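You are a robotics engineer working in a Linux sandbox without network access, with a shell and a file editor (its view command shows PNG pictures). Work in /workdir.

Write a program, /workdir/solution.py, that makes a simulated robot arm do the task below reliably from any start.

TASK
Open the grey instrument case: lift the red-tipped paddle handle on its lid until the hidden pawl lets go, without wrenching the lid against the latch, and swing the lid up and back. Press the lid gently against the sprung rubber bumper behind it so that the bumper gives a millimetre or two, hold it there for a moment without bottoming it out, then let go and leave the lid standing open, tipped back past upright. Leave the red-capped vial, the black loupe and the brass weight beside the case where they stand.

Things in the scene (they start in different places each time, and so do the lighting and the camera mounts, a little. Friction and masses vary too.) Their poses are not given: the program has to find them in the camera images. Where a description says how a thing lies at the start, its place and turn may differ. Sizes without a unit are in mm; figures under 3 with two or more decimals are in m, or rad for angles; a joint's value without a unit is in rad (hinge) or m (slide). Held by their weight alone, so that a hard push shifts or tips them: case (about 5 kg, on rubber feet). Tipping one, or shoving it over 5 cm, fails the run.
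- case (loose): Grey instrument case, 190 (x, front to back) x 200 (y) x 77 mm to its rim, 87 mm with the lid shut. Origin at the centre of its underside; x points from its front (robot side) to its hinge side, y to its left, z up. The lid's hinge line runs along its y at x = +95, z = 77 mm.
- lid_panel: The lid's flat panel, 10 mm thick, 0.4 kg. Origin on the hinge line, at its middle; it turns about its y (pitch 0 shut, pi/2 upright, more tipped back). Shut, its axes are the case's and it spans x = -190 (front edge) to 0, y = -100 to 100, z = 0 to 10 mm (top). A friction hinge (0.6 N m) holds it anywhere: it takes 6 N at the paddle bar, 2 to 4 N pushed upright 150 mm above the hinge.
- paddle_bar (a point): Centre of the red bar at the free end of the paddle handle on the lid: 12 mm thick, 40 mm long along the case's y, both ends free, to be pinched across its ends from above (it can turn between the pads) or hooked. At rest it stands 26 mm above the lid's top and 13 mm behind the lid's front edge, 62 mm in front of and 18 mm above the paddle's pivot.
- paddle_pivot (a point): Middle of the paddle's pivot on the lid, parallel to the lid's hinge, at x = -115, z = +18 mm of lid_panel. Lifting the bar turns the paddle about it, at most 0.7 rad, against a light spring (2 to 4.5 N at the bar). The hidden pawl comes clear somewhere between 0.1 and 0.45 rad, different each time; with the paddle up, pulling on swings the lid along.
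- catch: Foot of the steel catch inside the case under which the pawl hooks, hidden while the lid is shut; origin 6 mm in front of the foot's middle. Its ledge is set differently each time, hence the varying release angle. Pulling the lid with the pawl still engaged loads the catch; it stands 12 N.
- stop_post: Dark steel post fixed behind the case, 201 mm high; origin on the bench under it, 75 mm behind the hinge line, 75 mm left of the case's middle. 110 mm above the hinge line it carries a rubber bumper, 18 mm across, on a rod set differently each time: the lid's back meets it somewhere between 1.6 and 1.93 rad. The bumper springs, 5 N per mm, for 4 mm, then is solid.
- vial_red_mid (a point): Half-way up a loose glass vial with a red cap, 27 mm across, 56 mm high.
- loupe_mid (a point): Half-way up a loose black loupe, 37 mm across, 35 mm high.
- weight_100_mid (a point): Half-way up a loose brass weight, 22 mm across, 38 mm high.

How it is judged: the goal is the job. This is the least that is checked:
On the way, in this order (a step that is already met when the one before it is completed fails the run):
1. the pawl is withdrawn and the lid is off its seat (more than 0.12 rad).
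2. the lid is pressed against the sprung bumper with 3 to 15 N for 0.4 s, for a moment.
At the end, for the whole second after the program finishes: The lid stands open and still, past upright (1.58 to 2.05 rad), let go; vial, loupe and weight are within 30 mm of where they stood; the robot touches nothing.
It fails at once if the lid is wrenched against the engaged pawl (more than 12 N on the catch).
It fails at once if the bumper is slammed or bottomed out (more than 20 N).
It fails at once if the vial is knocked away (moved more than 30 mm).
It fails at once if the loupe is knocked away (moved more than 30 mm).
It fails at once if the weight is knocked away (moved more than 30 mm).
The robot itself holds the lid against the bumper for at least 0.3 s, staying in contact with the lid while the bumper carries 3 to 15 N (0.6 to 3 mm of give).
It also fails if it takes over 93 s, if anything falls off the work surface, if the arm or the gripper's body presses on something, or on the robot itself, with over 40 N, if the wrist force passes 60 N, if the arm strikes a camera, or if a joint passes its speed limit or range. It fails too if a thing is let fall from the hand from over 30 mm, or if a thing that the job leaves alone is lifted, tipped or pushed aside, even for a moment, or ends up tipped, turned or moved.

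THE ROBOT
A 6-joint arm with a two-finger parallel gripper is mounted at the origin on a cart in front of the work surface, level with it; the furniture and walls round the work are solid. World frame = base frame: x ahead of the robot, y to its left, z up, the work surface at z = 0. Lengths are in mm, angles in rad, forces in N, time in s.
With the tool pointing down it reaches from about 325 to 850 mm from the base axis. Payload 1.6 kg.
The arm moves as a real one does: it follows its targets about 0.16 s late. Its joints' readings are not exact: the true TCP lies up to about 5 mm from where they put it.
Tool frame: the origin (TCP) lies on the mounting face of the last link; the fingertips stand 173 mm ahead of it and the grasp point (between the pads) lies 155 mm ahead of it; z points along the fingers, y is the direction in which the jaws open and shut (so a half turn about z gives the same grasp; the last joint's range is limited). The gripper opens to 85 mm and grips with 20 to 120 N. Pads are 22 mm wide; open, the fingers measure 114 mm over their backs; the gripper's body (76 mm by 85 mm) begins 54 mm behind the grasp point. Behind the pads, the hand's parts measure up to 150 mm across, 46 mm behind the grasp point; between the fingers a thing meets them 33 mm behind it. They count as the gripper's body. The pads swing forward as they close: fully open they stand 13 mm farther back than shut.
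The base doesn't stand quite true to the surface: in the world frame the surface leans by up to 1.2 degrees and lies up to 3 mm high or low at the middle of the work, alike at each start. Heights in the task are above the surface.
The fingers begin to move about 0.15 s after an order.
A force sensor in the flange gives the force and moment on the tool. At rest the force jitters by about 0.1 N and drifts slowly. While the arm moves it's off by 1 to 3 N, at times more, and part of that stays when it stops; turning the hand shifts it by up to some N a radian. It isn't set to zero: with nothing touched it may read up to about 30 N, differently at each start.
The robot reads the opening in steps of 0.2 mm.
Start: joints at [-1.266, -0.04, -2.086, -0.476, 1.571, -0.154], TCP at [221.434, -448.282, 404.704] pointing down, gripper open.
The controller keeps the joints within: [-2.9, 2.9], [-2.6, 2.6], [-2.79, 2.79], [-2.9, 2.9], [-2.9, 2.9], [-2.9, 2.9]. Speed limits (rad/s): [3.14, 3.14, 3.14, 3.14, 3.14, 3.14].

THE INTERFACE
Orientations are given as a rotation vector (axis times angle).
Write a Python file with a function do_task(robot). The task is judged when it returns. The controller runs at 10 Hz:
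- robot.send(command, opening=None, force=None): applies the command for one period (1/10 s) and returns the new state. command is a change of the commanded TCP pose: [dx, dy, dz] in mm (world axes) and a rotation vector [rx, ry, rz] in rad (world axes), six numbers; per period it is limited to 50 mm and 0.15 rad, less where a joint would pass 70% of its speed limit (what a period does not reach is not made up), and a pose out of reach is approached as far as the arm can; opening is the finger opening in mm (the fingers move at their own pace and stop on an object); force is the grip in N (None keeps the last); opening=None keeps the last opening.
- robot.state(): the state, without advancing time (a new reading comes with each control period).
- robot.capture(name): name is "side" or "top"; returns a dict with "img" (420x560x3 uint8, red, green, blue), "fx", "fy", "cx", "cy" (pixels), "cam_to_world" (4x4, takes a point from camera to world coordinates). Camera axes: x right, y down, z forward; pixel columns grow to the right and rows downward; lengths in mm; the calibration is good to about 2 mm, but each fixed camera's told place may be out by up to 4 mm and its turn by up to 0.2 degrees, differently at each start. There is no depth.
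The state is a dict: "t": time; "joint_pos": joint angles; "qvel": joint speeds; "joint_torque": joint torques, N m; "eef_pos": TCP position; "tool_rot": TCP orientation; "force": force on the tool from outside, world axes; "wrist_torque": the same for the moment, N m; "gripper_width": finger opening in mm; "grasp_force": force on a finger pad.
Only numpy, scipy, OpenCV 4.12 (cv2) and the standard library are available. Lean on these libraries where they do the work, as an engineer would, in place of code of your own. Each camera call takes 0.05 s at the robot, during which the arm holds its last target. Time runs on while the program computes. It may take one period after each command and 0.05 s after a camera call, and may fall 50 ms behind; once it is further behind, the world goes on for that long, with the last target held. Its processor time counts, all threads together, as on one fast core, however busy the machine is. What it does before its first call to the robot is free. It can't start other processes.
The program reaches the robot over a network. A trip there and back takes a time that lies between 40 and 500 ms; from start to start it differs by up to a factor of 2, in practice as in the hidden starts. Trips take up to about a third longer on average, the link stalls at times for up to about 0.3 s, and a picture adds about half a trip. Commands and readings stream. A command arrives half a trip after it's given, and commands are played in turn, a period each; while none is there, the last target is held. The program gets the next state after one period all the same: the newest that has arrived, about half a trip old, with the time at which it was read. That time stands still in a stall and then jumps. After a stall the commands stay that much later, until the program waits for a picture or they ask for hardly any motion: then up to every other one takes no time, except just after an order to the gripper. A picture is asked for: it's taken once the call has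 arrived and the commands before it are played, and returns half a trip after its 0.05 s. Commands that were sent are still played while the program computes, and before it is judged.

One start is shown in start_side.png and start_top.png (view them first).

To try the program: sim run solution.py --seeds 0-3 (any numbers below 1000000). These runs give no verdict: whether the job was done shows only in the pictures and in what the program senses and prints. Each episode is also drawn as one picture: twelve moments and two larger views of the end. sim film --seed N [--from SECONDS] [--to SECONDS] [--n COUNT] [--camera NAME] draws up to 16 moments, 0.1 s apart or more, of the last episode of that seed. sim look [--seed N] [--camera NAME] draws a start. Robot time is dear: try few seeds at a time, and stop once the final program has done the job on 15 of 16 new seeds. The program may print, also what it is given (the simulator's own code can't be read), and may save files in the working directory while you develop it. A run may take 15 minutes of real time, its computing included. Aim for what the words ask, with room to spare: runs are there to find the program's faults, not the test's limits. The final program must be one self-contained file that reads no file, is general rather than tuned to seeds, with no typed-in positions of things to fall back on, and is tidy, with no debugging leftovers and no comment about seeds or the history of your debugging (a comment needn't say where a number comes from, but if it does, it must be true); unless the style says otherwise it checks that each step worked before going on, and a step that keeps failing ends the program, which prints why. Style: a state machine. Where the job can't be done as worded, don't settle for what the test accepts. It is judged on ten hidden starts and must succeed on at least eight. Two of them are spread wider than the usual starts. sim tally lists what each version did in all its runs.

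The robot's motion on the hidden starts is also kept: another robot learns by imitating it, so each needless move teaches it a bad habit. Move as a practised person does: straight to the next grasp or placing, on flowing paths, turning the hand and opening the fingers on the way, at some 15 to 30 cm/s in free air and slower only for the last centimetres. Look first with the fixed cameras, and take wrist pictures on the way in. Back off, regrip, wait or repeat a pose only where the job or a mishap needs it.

View /workdir/start_side.png

View /workdir/start_top.png

```bash
cd /workdir; ls -la; sim --help; sim run --help; sim look --help; sim film --help; nproc; python3 -V
```

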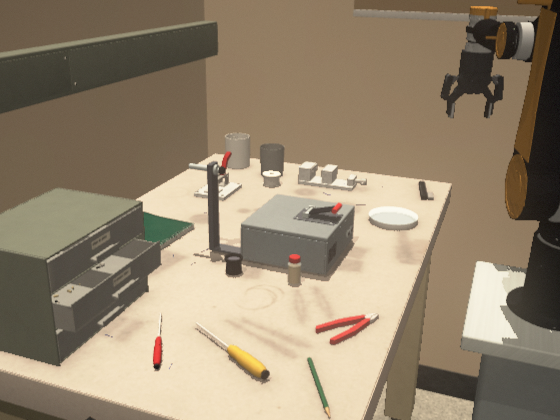

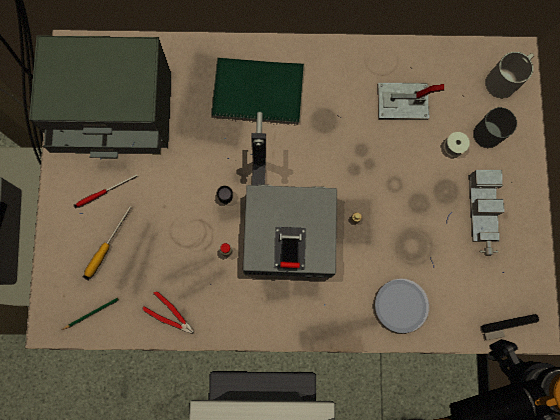

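```text
total 720
drwxr-xr-x  3 agent agent   4096 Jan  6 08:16 .
drwxr-xr-x 23 root  root    4096 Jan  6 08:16 ..
drwxr-xr-x  2 agent agent   4096 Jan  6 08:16 pics
-rw-r--r--  1 agent agent 307910 Jan  1  1970 start_side.png
-rw-r--r--  1 agent agent 413293 Jan  1  1970 start_top.png
usage: sim [-h] {run,look,film,tally} ...

positional arguments:
  {run,look,film,tally}

options:
  -h, --help            show this help message and exit
usage: sim run [-h] [--seeds SEEDS] [--film] program

positional arguments:
  program

options:
  -h, --help     show this help message and exit
  --seeds SEEDS
  --film
usage: sim look [-h] [--seed SEED] [--camera CAMERA]

options:
  -h, --help       show this help message and exit
  --seed SEED
  --camera CAMERA
usage: sim film [-h] [--seed SEED] [--from START] [--to STOP] [--n N]
                [--camera CAMERA]

options:
  -h, --help       show this help message and exit
  --seed SEED
  --from START
  --to STOP
  --n N
  --camera CAMERA
4
Python 3.13.15
```

```bash
cd /workdir; mkdir -p dev; cat > dev/probe.py <<'E'
import numpy as np, cv2, pickle, time, os
def do_task(robot):
    s=robot.state(); print(s)
    out={}
    for n in ("top","side"):
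        c=robot.capture(n); out[n]=c
        print(n,{k:v for k,v in c.items() if k!='img'}, robot.state()['t'])
    out['s']=s
    i=len([f for f in os.listdir('/workdir/dev') if f.startswith('cap')])
    pickle.dump(out,open('/workdir/dev/cap%d_%d.pkl'%(i,out['top']['img'].sum()%1000),'wb'))
E
sim run dev/probe.py --seeds 0-1; ls dev pics; sim look --seed 2; sim tally
```

```text
seed 0: ran (1.63 s)
  peaks (forces smoothed over 0.04 s; joint_speed as a share of its limit): {'wrist_N': 0.02, 'joint_speed': 0.0}
  printed:
    {'t': 0.0, 'joint_pos': array([-1.26698246, -0.03978898, -2.08865859, -0.47342949,  1.5690871 ,
           -0.15386465]), 'qvel': array([ 0.00139959, -0.00107574, -0.00312973, -0.00159444, -0.00259879,
            0.00014897]), 'joint_torque': array([ 1.41078277e-01, -1.97539467e+01,  1.65789531e+01, -4.28352303e+00,
            1.30967240e-02,  2.48880009e-03]), 'eef_pos': array([ 220.64568097, -447.99812804,  403.03822253]), 'tool_rot': array([-2.66598196,  1.65867645,  0.00727673]), 'force': array([  7.16634726,  13.68647976, -22.91928776]), 'wrist_torque': array([ 0.42496036, -0.02796657,  0.11677984]), 'grasp_force': 0.0, 'gripper_width': 85.33}
    top {'fx': 602.4592301283534, 'fy': 602.4592301283534, 'cx': 268.80108418444945, 'cy': 219.35657756165193, 'cam_to_world': array([[-3.20102505e-03, -9.81396830e-01,  1.91963578e-01,
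             3.16397678e+02],
           [-9.99992173e-01,  2.69508844e-03, -2.89663672e-03,
             8.44213773e+00],
           [ 2.32539127e-03, -1.91971347e-01, -9.81397776e-01,
             1.38275803e+03],
           [ 0.00000000e+00,  0.00000000e+00,  0.00000000e+00,
             1.00000000e+00]])} 0.1333
    side {'fx': 625.8817014556452, 'fy': 625.8817014556452, 'cx': 281.3158579523376, 'cy': 207.90930258457337, 'cam_to_world': array([[-9.38156642e-01, -1.16559067e-01,  3.26000151e-01,
             1.15074875e+02],
           [-3.46163533e-01,  3.31411968e-01, -8.77688393e-01,
             1.14799234e+03],
           [-5.73781126e-03, -9.36258560e-01, -3.51264838e-01,
             5.63009645e+02],
           [ 0.00000000e+00,  0.00000000e+00,  0.00000000e+00,
             1.00000000e+00]])} 0.3
seed 1: ran (1.58 s)
  peaks (forces smoothed over 0.04 s; joint_speed as a share of its limit): {'wrist_N': 0.02, 'joint_speed': 0.0}
  printed:
    {'t': 0.0, 'joint_pos': array([-1.26695242, -0.03976145, -2.08870048, -0.4734594 ,  1.56909559,
           -0.15378518]), 'qvel': array([-0.00062661,  0.00035258, -0.00269758, -0.00049693,  0.00303948,
            0.00270556]), 'joint_torque': array([ 1.42450840e-01, -1.97622466e+01,  1.65820858e+01, -4.28258306e+00,
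            2.00909986e-02,  5.85120359e-03]), 'eef_pos': array([ 220.65868595, -447.98867288,  403.00942133]), 'tool_rot': array([-2.66591378,  1.65872537,  0.00731516]), 'force': array([  2.01404133, -13.10992124,  -5.91172654]), 'wrist_torque': array([ 0.03500936,  0.0099691 , -0.00150941]), 'grasp_force': 0.0, 'gripper_width': 85.33}
    top {'fx': 602.4592301283534, 'fy': 602.4592301283534, 'cx': 268.80108418444945, 'cy': 219.35657756165193, 'cam_to_world': array([[-1.90447555e-02, -9.85656792e-01,  1.67684183e-01,
             3.18620024e+02],
           [-9.99800670e-01,  1.77693324e-02, -9.10339959e-03,
            -3.00676243e+00],
           [ 5.99319166e-03, -1.67824130e-01, -9.85798733e-01,
             1.37985428e+03],
           [ 0.00000000e+00,  0.00000000e+00,  0.00000000e+00,
             1.00000000e+00]])} 0.1167
    side {'fx': 625.8817014556452, 'fy': 625.8817014556452, 'cx': 281.3158579523376, 'cy': 207.90930258457337, 'cam_to_world': array([[-9.43751748e-01, -1.23934328e-01,  3.06550029e-01,
             1.32817825e+02],
           [-3.30652990e-01,  3.50610445e-01, -8.76208260e-01,
             1.15321816e+03],
           [ 1.11263985e-03, -9.28284761e-01, -3.71868477e-01,
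             5.85799006e+02],
           [ 0.00000000e+00,  0.00000000e+00,  0.00000000e+00,
             1.00000000e+00]])} 0.2583
2 run
dev:
cap0_563.pkl
cap1_504.pkl
probe.py

pics:
picture: /workdir/pics/look_1.png
version 1, dev/probe.py: 2 runs, on seeds 0-1; peak wrist force 0 N, highest fall 0 mm, largest shift of a thing to be left alone 0 mm
The program as it stands hasn't run.
```

```bash
cd /workdir; for s in 3 4 5; do sim look --seed $s; done; sim look --seed 3 --camera side;  sim look --seed 3 --camera foo; python3 -c "
import cv2,glob,pickle,numpy as np
for f in sorted(glob.glob('pics/*')): print(f,cv2.imread(f).shape)
rows=[]
for f in sorted(glob.glob('dev/cap*')):
    d=pickle.load(open(f,'rb'))
    a=cv2.resize(d['top']['img'][90:300,190:400,::-1],None,fx=4,fy=4,interpolation=cv2.INTER_CUBIC)
    b=cv2.resize(d['side']['img'][110:320,170:380,::-1],None,fx=4,fy=4,interpolation=cv2.INTER_CUBIC)
    rows.append(np.hstack([a,b]))
cv2.imwrite('dev/z.png',np.vstack(rows))
"
```

View /workdir/dev/z.png

View /workdir/pics/look_1.png

```text
picture: /workdir/pics/look_2.png
picture: /workdir/pics/look_3.png
picture: /workdir/pics/look_4.png
picture: /workdir/pics/look_5.png
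pics/look_1.png (420, 560, 3)
pics/look_2.png (420, 560, 3)
pics/look_3.png (420, 560, 3)
pics/look_4.png (420, 560, 3)
pics/look_5.png (420, 560, 3)
refused: cameras: side, top
```

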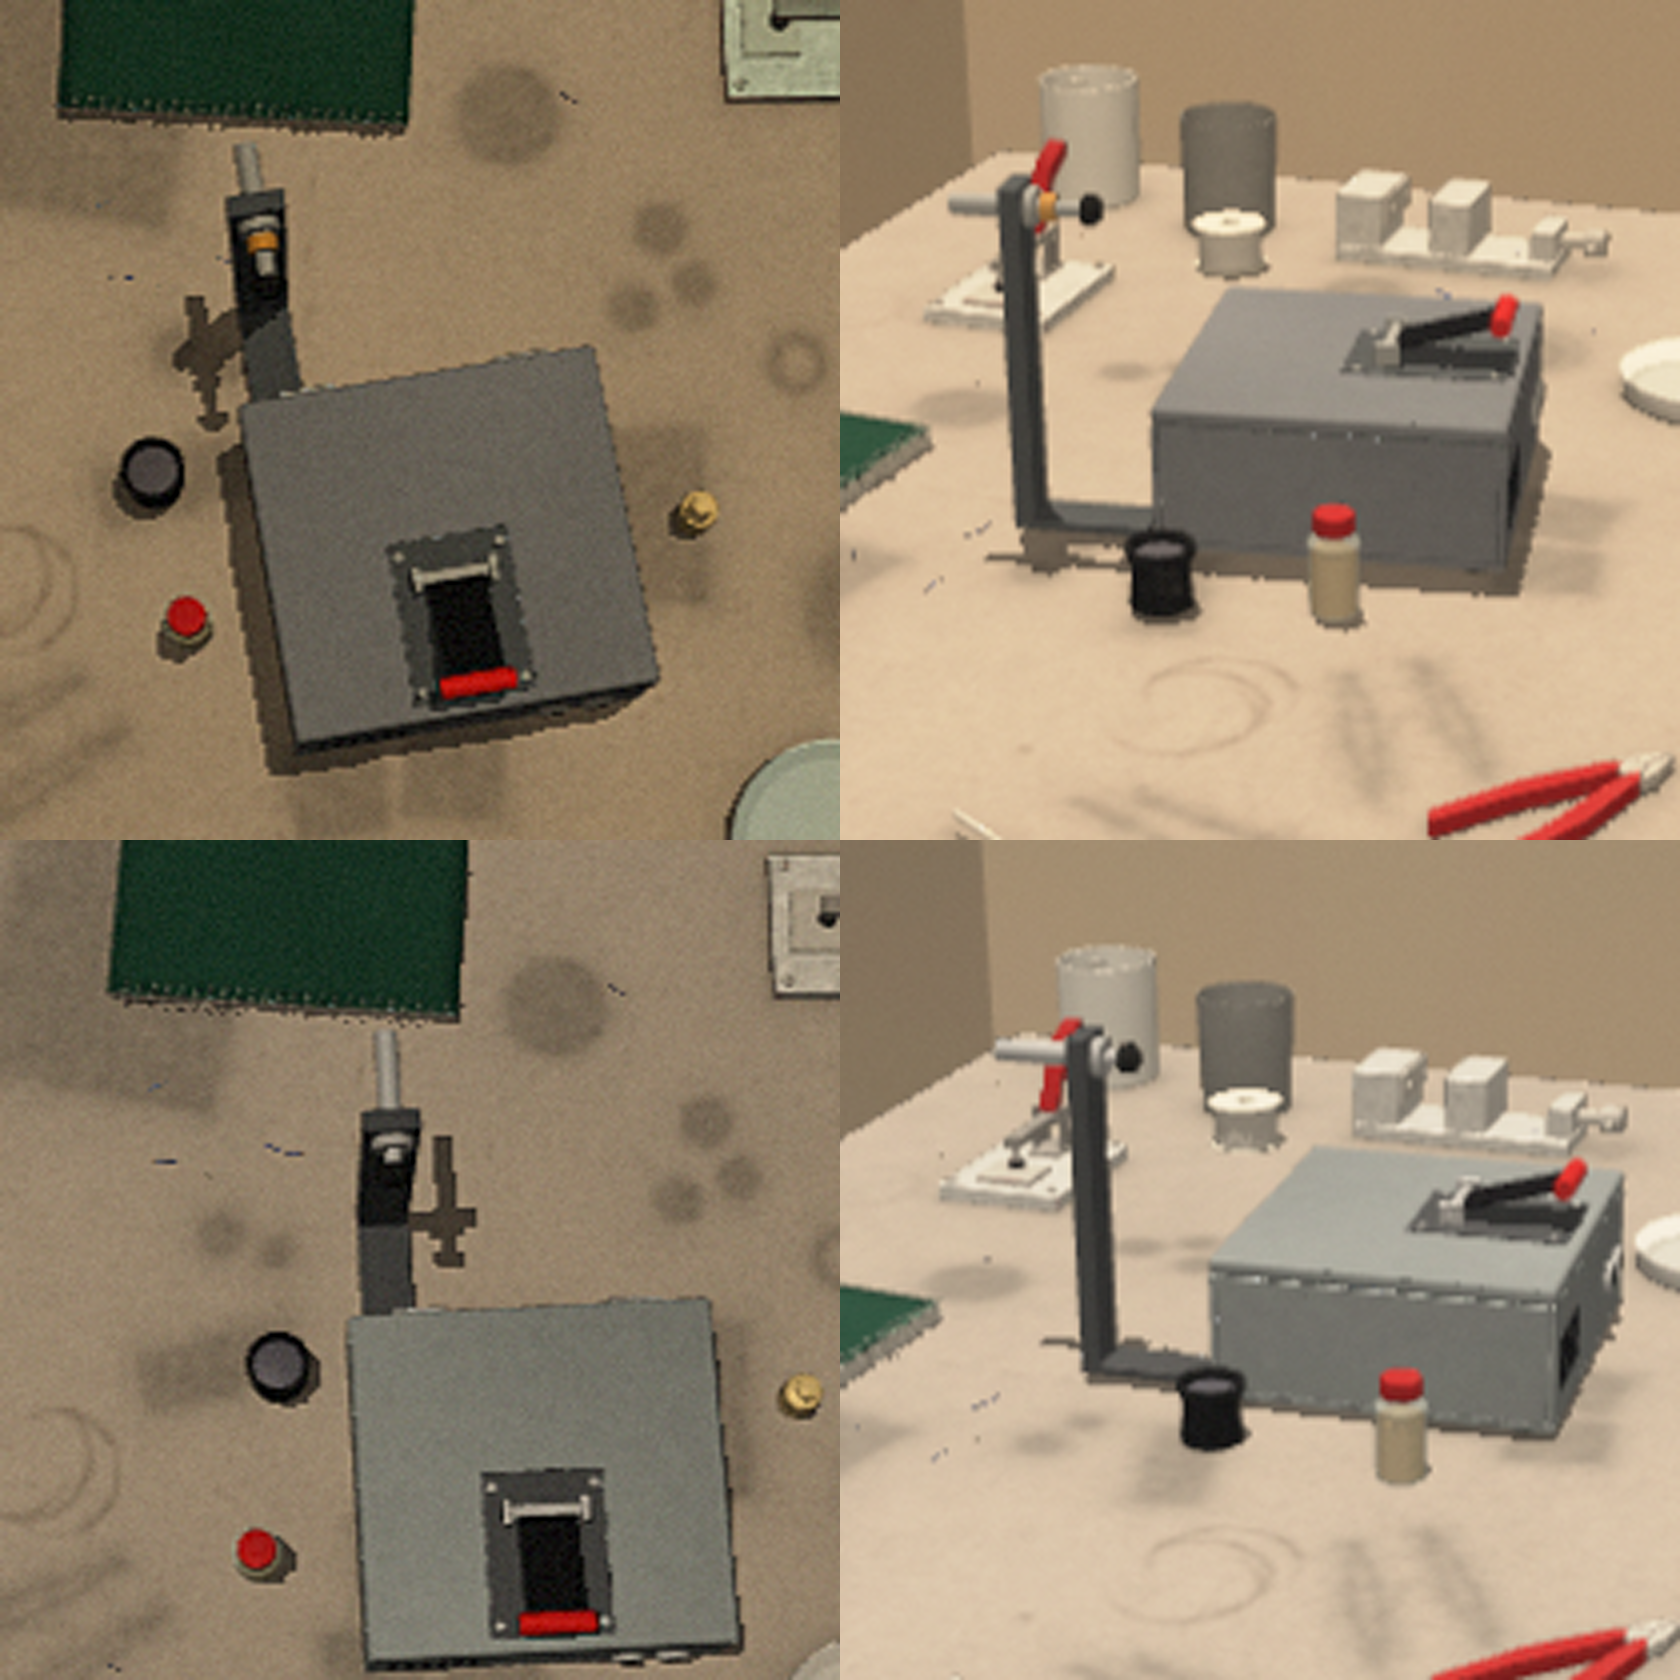

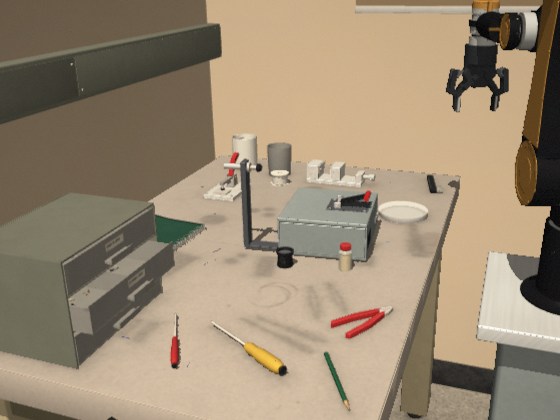

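```bash
cd /workdir; rm dev/cap*; cat > dev/probe.py <<'E'
import numpy as np, cv2, pickle, time, os
def do_task(robot):
    out={}
    for n in ("top","side"):
        out[n]=robot.capture(n)
    out['s']=robot.state()
    name='/workdir/dev/cap_%d.pkl'%(out['top']['img'].sum()%100000)
    print(name, out['s']['t'])
    pickle.dump(out,open(name,'wb'))
E
sim run dev/probe.py --seeds 0-7 | grep -E "seed|cap"; python3 -c "
import cv2,glob,pickle,numpy as np
A=[];B=[]
for f in sorted(glob.glob('dev/cap*')):
    d=pickle.load(open(f,'rb'))
    A.append(cv2.resize(d['top']['img'][80:320,180:400,::-1],None,fx=2,fy=2,interpolation=cv2.INTER_CUBIC))
    B.append(cv2.resize(d['side']['img'][130:310,170:390,::-1],None,fx=2,fy=2,interpolation=cv2.INTER_CUBIC))
cv2.imwrite('dev/z.png',np.vstack([np.hstack(A[:4]),np.hstack(B[:4]),np.hstack(A[4:]),np.hstack(B[4:])]))
"
```

View /workdir/dev/z.png

```text
seed 0: ran (1.63 s)
    /workdir/dev/cap_5504.pkl 0.3
seed 1: ran (1.58 s)
    /workdir/dev/cap_83563.pkl 0.2583
seed 2: ran (1.71 s)
    /workdir/dev/cap_75922.pkl 0.3583
seed 3: ran (1.58 s)
    /workdir/dev/cap_58716.pkl 0.2583
seed 4: ran (1.64 s)
    /workdir/dev/cap_32316.pkl 0.3
seed 5: ran (1.62 s)
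    /workdir/dev/cap_54078.pkl 0.2833
seed 6: ran (1.58 s)
    /workdir/dev/cap_22627.pkl 0.2583
seed 7: ran (1.58 s)
    /workdir/dev/cap_24359.pkl 0.2583
```

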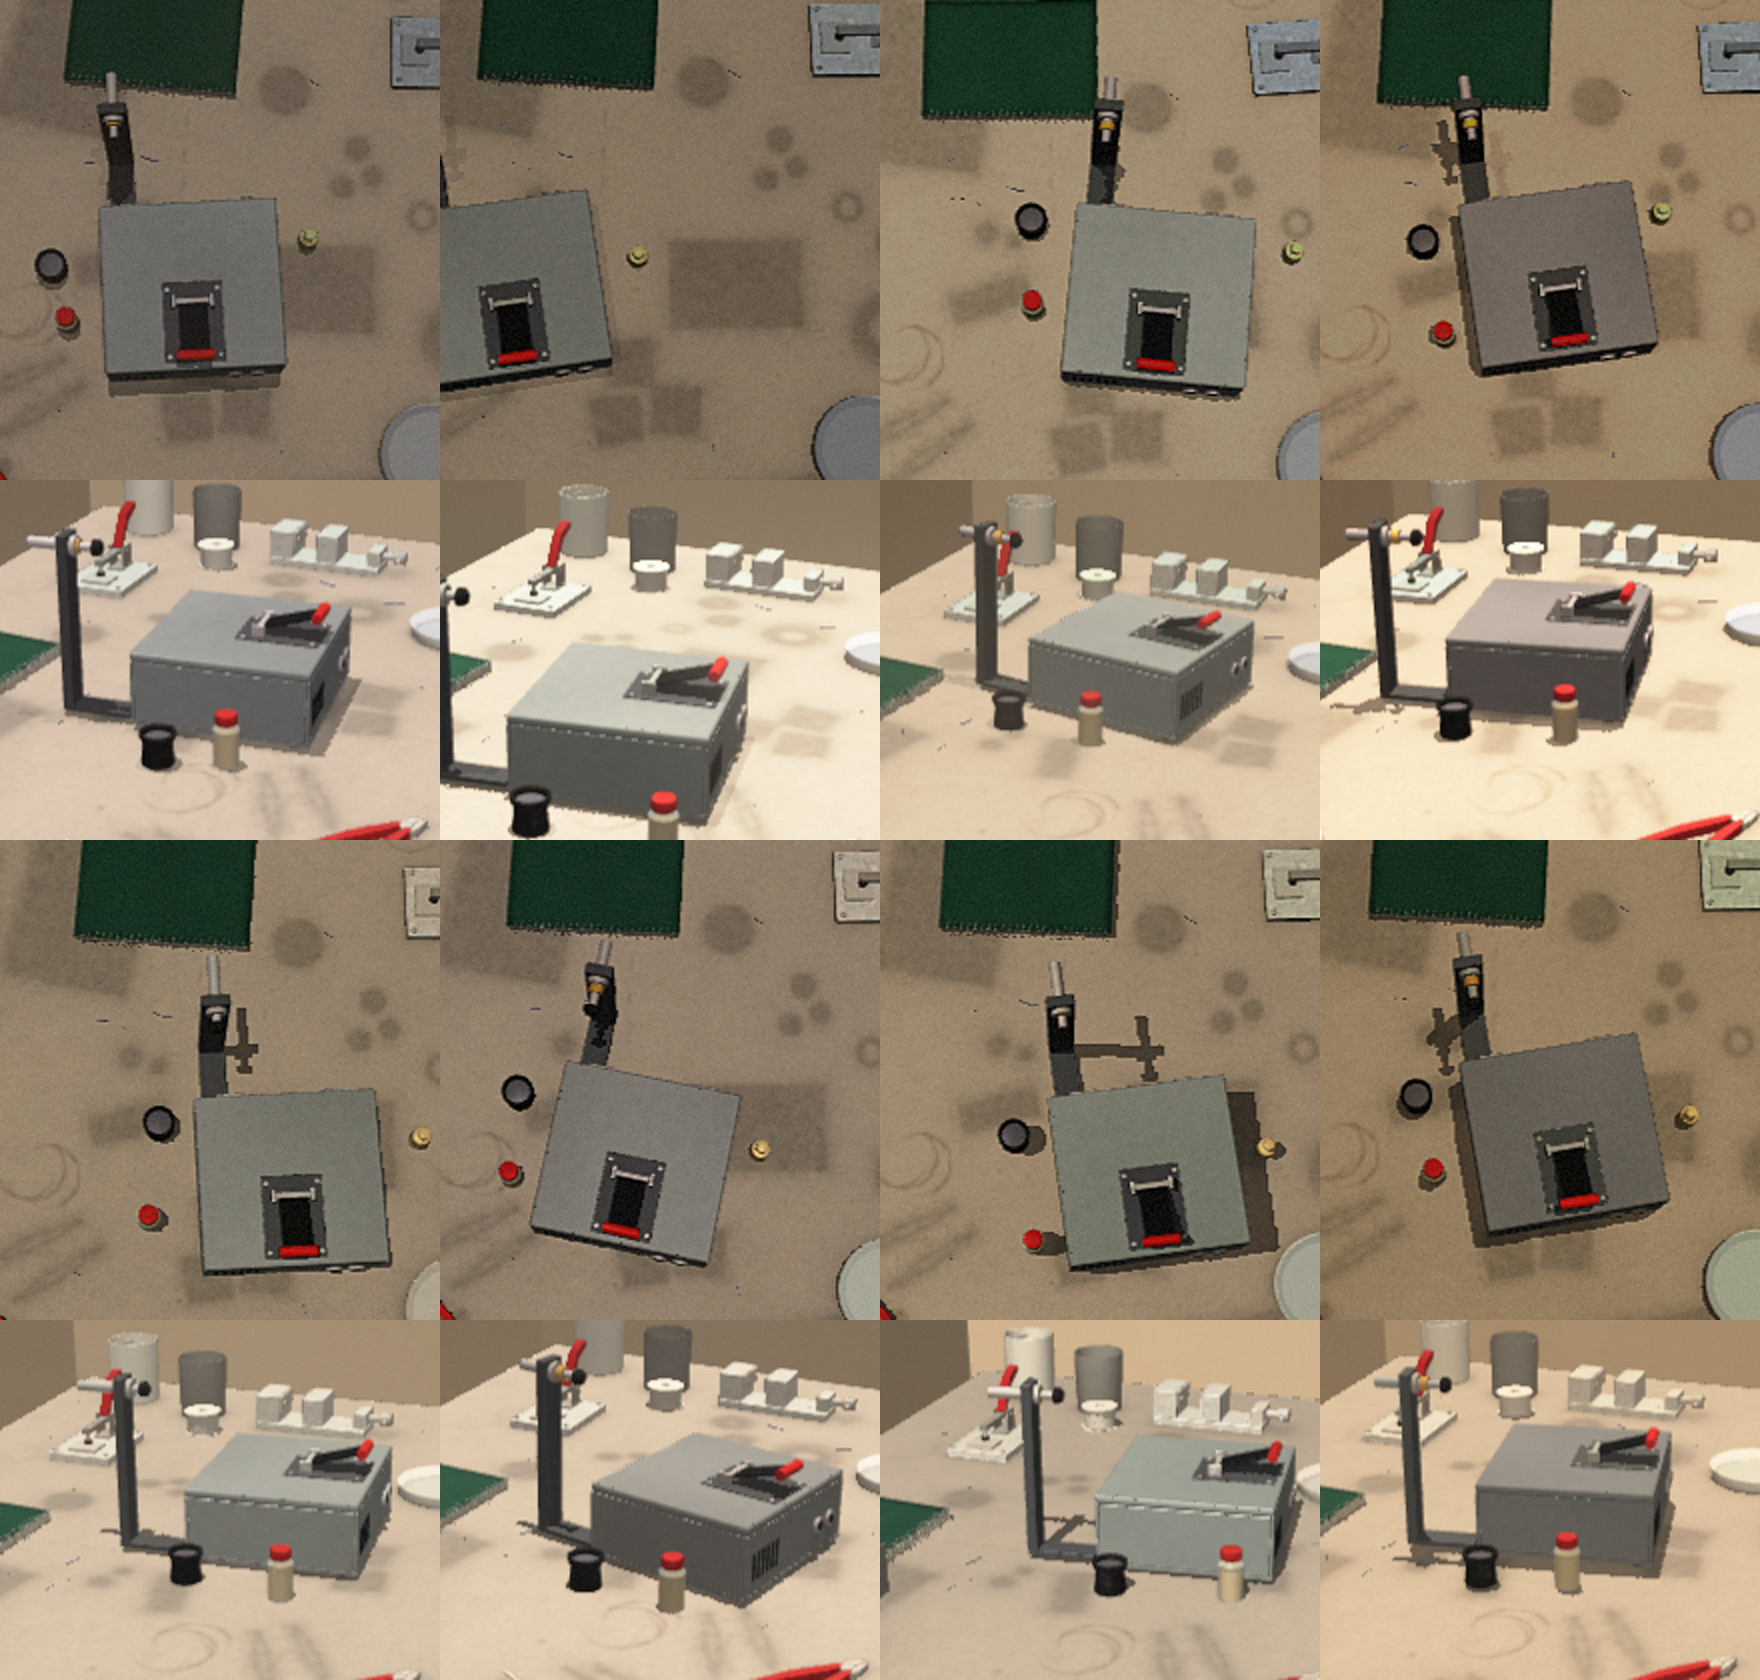

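```bash
cd /workdir; cat > dev/vision.py <<'E'
import cv2
import numpy as np
from scipy.ndimage import map_coordinates
from scipy.optimize import brentq, least_squares
from scipy.spatial.transform import Rotation

# Case frame, mm.
HINGE = np.array([95.0, 0.0, 77.0])
BAR = np.array([-82.0, 0.0, 113.0])
LID_TOP = np.array([[-95, -100, 87], [95, -100, 87], [95, 100, 87], [-95, 100, 87]], float)
LID_THICKNESS = 10.0
BUMPER_Y, BUMPER_RISE, BUMPER_RADIUS = 75.0, 110.0, 9.0
POST_X, POST_HALF = 170.0, np.array([6.0, 12.0])


class StepFailed(Exception):
    """A step did not have the effect it should have."""


class View:
    """One picture with its camera model."""

    def __init__(self, shot):
        self.img = shot["img"]
        self.smooth = cv2.GaussianBlur(np.sqrt(self.img.astype(np.float32)), (0, 0), 0.7)
        self.focal = np.array([shot["fx"], shot["fy"]])
        self.centre = np.array([shot["cx"], shot["cy"]])
        self.rot = np.asarray(shot["cam_to_world"])[:3, :3]
        self.pos = np.asarray(shot["cam_to_world"])[:3, 3]
        self.shift = np.zeros(2)

    def project(self, points):
        cam = (points - self.pos) @ self.rot
        return cam[..., :2] / cam[..., 2:] * self.focal + self.centre + self.shift

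    def on_plane(self, pixels, height):
        rays = np.insert((pixels - self.shift - self.centre) / self.focal, 2, 1.0, axis=-1) @ self.rot.T
        return self.pos + rays * (height - self.pos[2]) / rays[..., 2:]

    def colour(self, pixels):
        where = [pixels[..., 1], pixels[..., 0]]
        return np.stack([map_coordinates(self.smooth[..., c], where, order=1, mode="nearest")
                         for c in range(3)], axis=-1)

    def contrast(self, pixels, normals):
        return np.linalg.norm(self.colour(pixels + 0.7 * normals) - self.colour(pixels - 0.7 * normals), axis=-1)

    def red_blobs(self):
        r, g, b = np.moveaxis(self.img.astype(int), -1, 0)
        mask = (r > 1.9 * np.maximum(g, b)) & (r > 55)
        count, labels, stats, _ = cv2.connectedComponentsWithStats(mask.astype(np.uint8))
        return [np.argwhere(labels == i)[:, ::-1].astype(float)
                for i in range(1, count) if 20 <= stats[i, cv2.CC_STAT_AREA] <= 400]


class Case:
    """Pose of the case: x, y, z, roll, pitch, yaw."""

    def __init__(self, pose):
        self.pose = np.array(pose, float)
        self.rot = Rotation.from_euler("xyz", self.pose[3:]).as_matrix()

    def to_world(self, points):
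        return points @ self.rot.T + self.pose[:3]

    def to_local(self, points):
        return (points - self.pose[:3]) @ self.rot


def case_under_bar(bar, yaw):
    return Case([*(bar - Rotation.from_euler("z", yaw).apply(BAR)), 0.0, 0.0, yaw])


def edge_samples(edges, count=20):
    """Points along straight edges, and the edges' directions."""
    share = np.linspace(0.08, 0.92, count)[:, None]
    points = np.vstack([a + share * (b - a) for a, b in edges])
    along = np.repeat([(b - a) / np.linalg.norm(b - a) for a, b in edges], count, axis=0)
    return points, along


def project_edges(view, case, points, along):
    pixels = view.project(case.to_world(points))
    tangent = view.project(case.to_world(points + along)) - pixels
    normals = tangent[:, ::-1] * [1, -1]
    return pixels, normals / np.linalg.norm(normals, axis=1, keepdims=True)


def nearest_edges(view, pixels, normals, reach):
    """For each pixel: offset along its normal to the strongest edge, and that edge's contrast."""
    offsets = np.arange(-reach, reach + 0.01, 0.25)
    strength = view.contrast(pixels[:, None] + offsets[:, None] * normals[:, None], normals[:, None])
    best = np.argmax(strength * (1 - 0.4 * (offsets / reach) ** 2), axis=1)
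    return offsets[best], strength[np.arange(len(best)), best]


LID_EDGES = [(LID_TOP[i], LID_TOP[i - 1]) for i in range(4)]


def guess_case(top, side):
    """Rough pose: the red blob that is bar-shaped, at the bar's height and inside a lid outline."""
    side_centres = [blob.mean(axis=0) for blob in side.red_blobs()]
    points, along = edge_samples(LID_EDGES, 10)
    best = (0.0, None, None)
    for blob in top.red_blobs():
        flat = top.on_plane(blob, BAR[2])
        bar = flat.mean(axis=0)
        spread, axes = np.linalg.eigh(np.cov(flat[:, :2].T))
        width, length = np.sqrt(12 * np.abs(spread))
        mate = min(side_centres, key=lambda c: np.linalg.norm(c - side.project(bar)), default=None)
        if not (30 < length < 52 and width < 20) or mate is None or np.linalg.norm(mate - side.project(bar)) > 14:
            continue
        yaw = np.arctan(-axes[0, 1] / axes[1, 1])
        for turn in np.arange(-0.15, 0.151, 0.015):
            case = case_under_bar(bar, yaw + turn)
            _, strength = nearest_edges(top, *project_edges(top, case, points, along), 1.5)
            score = np.minimum(strength, 1.0).mean()
            if score > best[0]:
                best = (score, case, [blob.mean(axis=0), mate])
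    if best[1] is None:
        raise StepFailed("no red paddle bar in the pictures")
    return best[1:]


def locate_case(top, side):
    """Fit the case to both pictures; each camera gets a pixel shift for its calibration error."""
    views = (top, side)
    case, bar_pixels = guess_case(top, side)
    side.shift = bar_pixels[1] - side.project(case.to_world(BAR))
    uprights = [(corner - [0, 0, 70], corner) for corner in LID_TOP[[2]]]
    models = (edge_samples(LID_EDGES), edge_samples(LID_EDGES + uprights))
    prior = np.array([3.0, 0.015, 0.015, 1.4, 1.4, 1.6, 1.6])

    def unpack(x):
        top.shift, side.shift = x[6:8], x[8:10]
        return Case(x[:6])

    def residuals(x, matches):
        case = unpack(x)
        out = [x[[2, 3, 4, 6, 7, 8, 9]] / prior * 0.3]
        for view, bar, (points, found, normals) in zip(views, bar_pixels, matches):
            out.append(0.5 * np.sum((view.project(case.to_world(points)) - found) * normals, axis=1))
            out.append(view.project(case.to_world(BAR)) - bar)
        return np.concatenate(out)

    x = np.concatenate([case.pose, top.shift, side.shift])
    for reach in (4.0, 2.5, 1.5):
        matches = []
        for view, (points, along) in zip(views, models):
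            pixels, normals = project_edges(view, unpack(x), points, along)
            offset, strength = nearest_edges(view, pixels, normals, reach)
            clear = strength > 0.3
            matches.append((points[clear], (pixels + offset[:, None] * normals)[clear], normals[clear]))
        fit = least_squares(residuals, x, args=(matches,), loss="soft_l1", f_scale=0.5,
                            x_scale=[1, 1, 1, 0.01, 0.01, 0.01, 1, 1, 1, 1], ftol=1e-4, max_nfev=15)
        x = fit.x
    agreeing = np.sum(np.abs(fit.fun) < 0.5) / sum(len(points) for points, _ in models)
    print('agree',agreeing, 'rms',np.sqrt(np.mean(fit.fun**2))*2, np.round(x,3))
    if agreeing < 0.55:
        raise StepFailed("the case's outline does not fit the pictures")
    return unpack(x)
E
cat > dev/tv.py <<'E'
import sys,glob,pickle,time
sys.path.insert(0,'dev')
from vision import *
A=[];B=[]
for f in sorted(glob.glob('dev/cap*')):
    d=pickle.load(open(f,'rb')); t=time.process_time()
    top,side=View(d['top']),View(d['side'])
    c=locate_case(top,side); print(f,time.process_time()-t)
    for v,L,cen,k,h in((top,A,[30,0,87],3,75),(side,B,[150,75,180],10,22)):
        p=np.round(v.project(c.to_world(np.array(cen,float)))).astype(int)-h
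        im=cv2.resize(v.img[p[1]:p[1]+2*h,p[0]:p[0]+2*h,::-1],(450,450),interpolation=cv2.INTER_CUBIC);k=450/(2*h)
        P=np.vstack([edge_samples(LID_EDGES,6)[0],BAR,[[x,75,187] for x in range(110,220,10)],[[170,75,201]]])
        for q in v.project(c.to_world(P)): cv2.circle(im,tuple(np.round((q-p+.5)*k-.5).astype(int).tolist()),2,(0,255,0),-1)
        L.append(im)
cv2.imwrite('dev/z.png',np.vstack([np.hstack(A[:4]),np.hstack(B[:4]),np.hstack(A[4:8]),np.hstack(B[4:8])]))
E
python3 -c "import numpy as np" ; python3 - <<'E'
import numpy as np; np.set_printoptions(suppress=True,linewidth=200)
exec(open('dev/tv.py').read())
E
```

View /workdir/dev/z.png

```text
agree 1.011111111111111 rms 0.3826290217164709 [541.768 -31.921   0.023  -0.009   0.008   0.077  -0.399  -0.326   0.218   0.658]
dev/cap_22627.pkl 0.03948312900000006
agree 1.038888888888889 rms 0.31716878629893486 [541.025  86.825   4.307  -0.007   0.016   0.135  -0.564  -0.304  -0.745   2.713]
dev/cap_24359.pkl 0.03498678600000005
agree 1.0055555555555555 rms 0.4769833679943815 [ 551.569 -125.876   -1.597   -0.018    0.019   -0.17     0.699    0.591   -0.839    0.331]
dev/cap_32316.pkl 0.029667244000000093
agree 1.011111111111111 rms 0.3572049453959701 [569.202 -79.74   -2.955  -0.006   0.012   0.107  -0.491   0.547   0.127  -0.457]
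dev/cap_54078.pkl 0.029225960999999967
agree 0.9888888888888889 rms 0.45224989070964144 [ 503.897 -118.331    1.116   -0.026    0.012    0.053   -0.532   -0.124    1.43     3.233]
dev/cap_5504.pkl 0.02989517399999997
agree 1.0055555555555555 rms 0.3816525205330737 [507.143 -26.073  -0.472  -0.007   0.007  -0.217  -0.494  -0.005   0.4    -1.004]
dev/cap_58716.pkl 0.028725784000000143
agree 1.0166666666666666 rms 0.4052919520203146 [ 495.132 -107.29     0.022   -0.014    0.006    0.11    -0.965    0.094   -1.11     3.469]
dev/cap_75922.pkl 0.03277066700000009
agree 1.0444444444444445 rms 0.3043458523337701 [526.638 -90.558  -2.094  -0.001   0.014   0.152  -1.795   0.673   0.507  -1.011]
dev/cap_83563.pkl 0.02991577099999998
```

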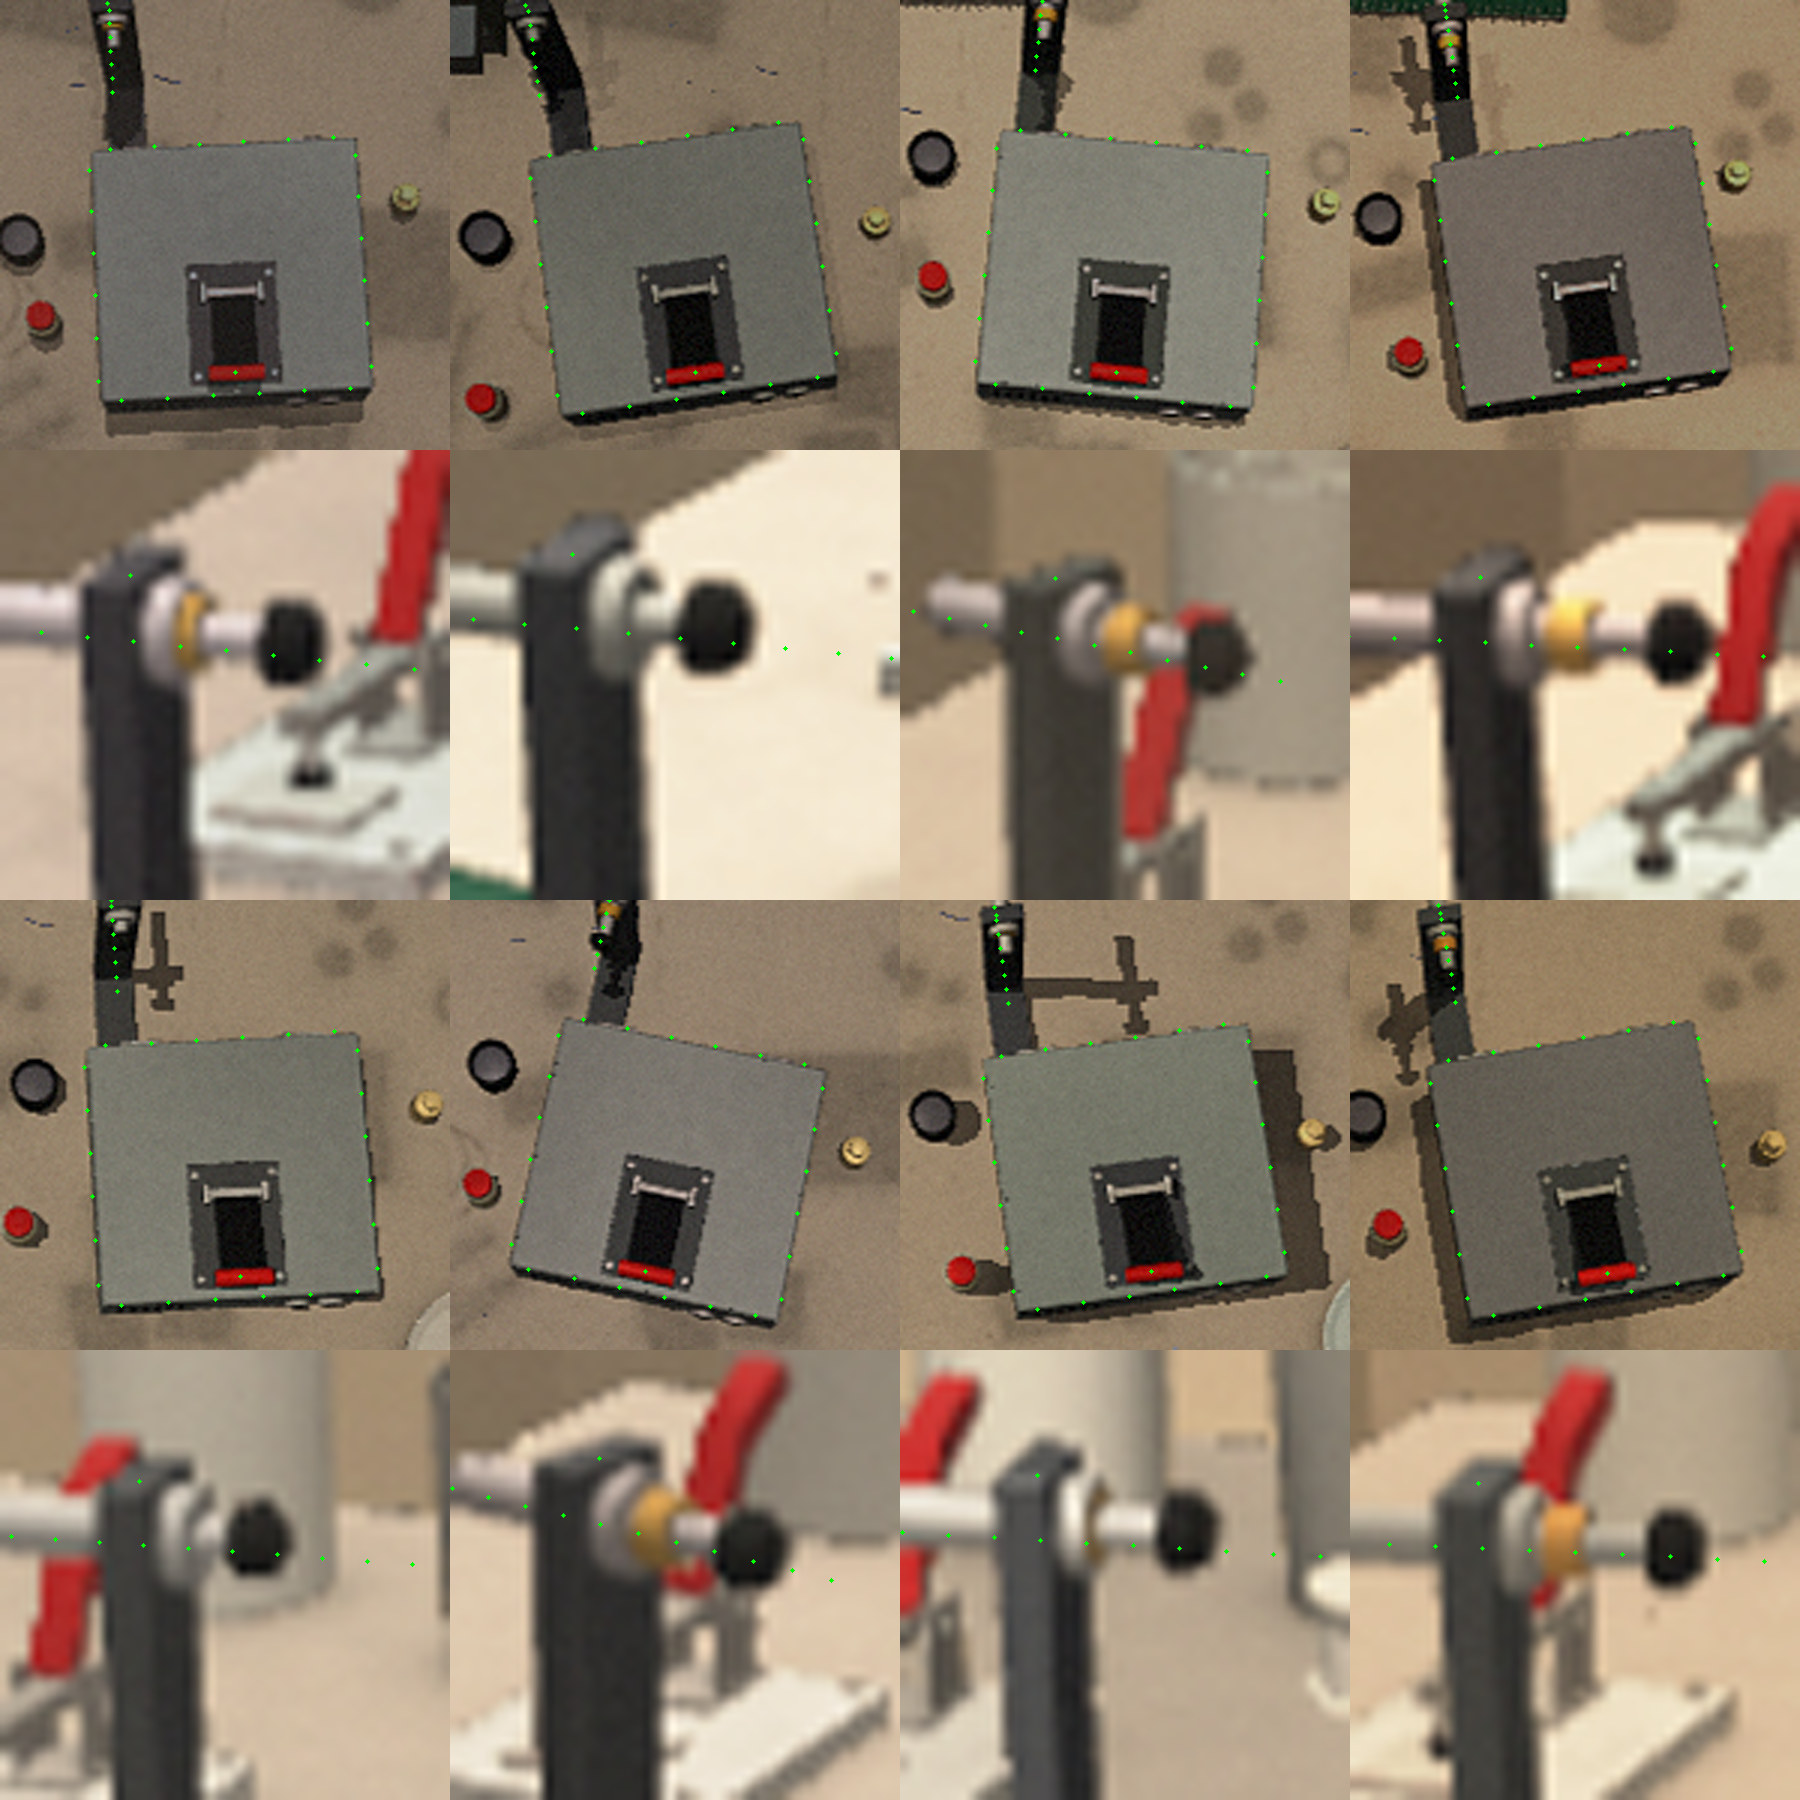

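```bash
cd /workdir; python3 - <<'E'
s=open('dev/vision.py').read()
s=s.replace('''    uprights = [(corner - [0, 0, 70], corner) for corner in LID_TOP[[2]]]
''','''    uprights = [(LID_TOP[2] - [0, 0, 70], LID_TOP[2])]
    for sign in (-1, 1):
        corner = np.array([POST_X, BUMPER_Y]) + sign * POST_HALF
        uprights.append((np.append(corner, 30.0), np.append(corner, 175.0)))
''')
s=s.replace("for reach in (4.0, 2.5, 1.5)","for reach in (4.0, 3.0, 2.0, 1.5)")
s+='''

def locate_bumper(side, case):
    """Distance of the bumper's centre behind the hinge line: the dark disc on the rod's line."""
    behind, lift = np.meshgrid(np.arange(12.0, 64.0, 0.5), np.arange(-5.0, 5.1, 1.0))
    centres = HINGE + np.stack([behind, np.full_like(behind, BUMPER_Y), BUMPER_RISE + lift], axis=-1)
    pixels = side.project(case.to_world(centres.reshape(-1, 3)))
    scale = side.focal[0] / np.linalg.norm(case.to_world(centres[0, 0]) - side.pos)
    angles = np.linspace(0, 2 * np.pi, 16, endpoint=False)
    rim = scale * np.stack([7.5 * np.cos(angles), BUMPER_RADIUS * np.sin(angles)], axis=-1)
    inside, outside = (side.colour(pixels[:, None] + k * rim).max(axis=-1) for k in (0.7, 1.3))
    score = np.mean(np.minimum((outside - inside) / (outside + inside), 0.4), axis=1)
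    best = np.argmax(score)
    print('bumper',behind.flat[best],lift.flat[best],score[best], np.max(score[np.abs(behind.ravel()-behind.flat[best])>8]))
    return behind.flat[best]
'''
open('dev/vision.py','w').write(s)
s=open('dev/tv.py').read()
s=s.replace("c=locate_case(top,side);","c=locate_case(top,side); b=locate_bumper(side,c);").replace("[[x,75,187] for x in range(110,220,10)]","[[95+b,75,187],[164,63,170],[176,87,170],[164,87,170]]")
open('dev/tv.py','w').write("import numpy as np; np.set_printoptions(suppress=True,linewidth=200)\n"+s)
E
python3 dev/tv.py
```

View /workdir/dev/z.png

```text
agree 1.0136363636363637 rms 0.35231776966089623 [541.527 -31.1     0.203  -0.008   0.008   0.078  -0.05   -0.395   0.217   0.602]
bumper 41.0 3.0 0.30682522 0.05549659
dev/cap_22627.pkl 0.04805120500000004
agree 1.040909090909091 rms 0.2969411070155558 [540.689  87.463   4.257  -0.006   0.015   0.136  -0.307  -0.47   -0.847   2.562]
bumper 48.5 2.0 0.34316885 0.04655023
dev/cap_24359.pkl 0.04245019699999997
agree 0.990909090909091 rms 0.4602297388036244 [ 551.31  -124.991   -1.68    -0.017    0.018   -0.169    1.067    0.375   -0.964    0.147]
bumper 32.5 2.0 0.19638644 0.04187612
dev/cap_32316.pkl 0.041174212999999904
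agree 1.0136363636363637 rms 0.32839477468585443 [568.161 -77.767  -2.507  -0.004   0.013   0.109   0.314   0.14   -0.119  -0.524]
bumper 33.5 2.0 0.30323586 0.030583886
dev/cap_54078.pkl 0.04118605200000003
agree 0.990909090909091 rms 0.41276153475776595 [ 503.778 -117.987    0.781   -0.026    0.011    0.054   -0.39    -0.255    1.339    3.048]
bumper 49.0 3.0 0.23859239 0.036899105
dev/cap_5504.pkl 0.042491312999999975
agree 1.009090909090909 rms 0.3507649216738182 [506.796 -24.209  -0.242  -0.007   0.008  -0.215   0.187  -0.184   0.51   -1.201]
bumper 36.0 2.0 0.27416417 0.06817916
dev/cap_58716.pkl 0.04013826300000001
agree 1.0045454545454546 rms 0.3763311183039858 [ 495.37  -107.814   -0.187   -0.014    0.005    0.111   -1.2      0.156   -1.115    3.478]
bumper 44.0 4.0 0.2537903 0.051655427
dev/cap_75922.pkl 0.044157572000000034
agree 1.0318181818181817 rms 0.2879204585995316 [526.278 -89.635  -1.9     0.      0.015   0.152  -1.399   0.563   0.485  -1.047]
bumper 34.0 2.0 0.26794535 0.024729053
dev/cap_83563.pkl 0.041671346
```

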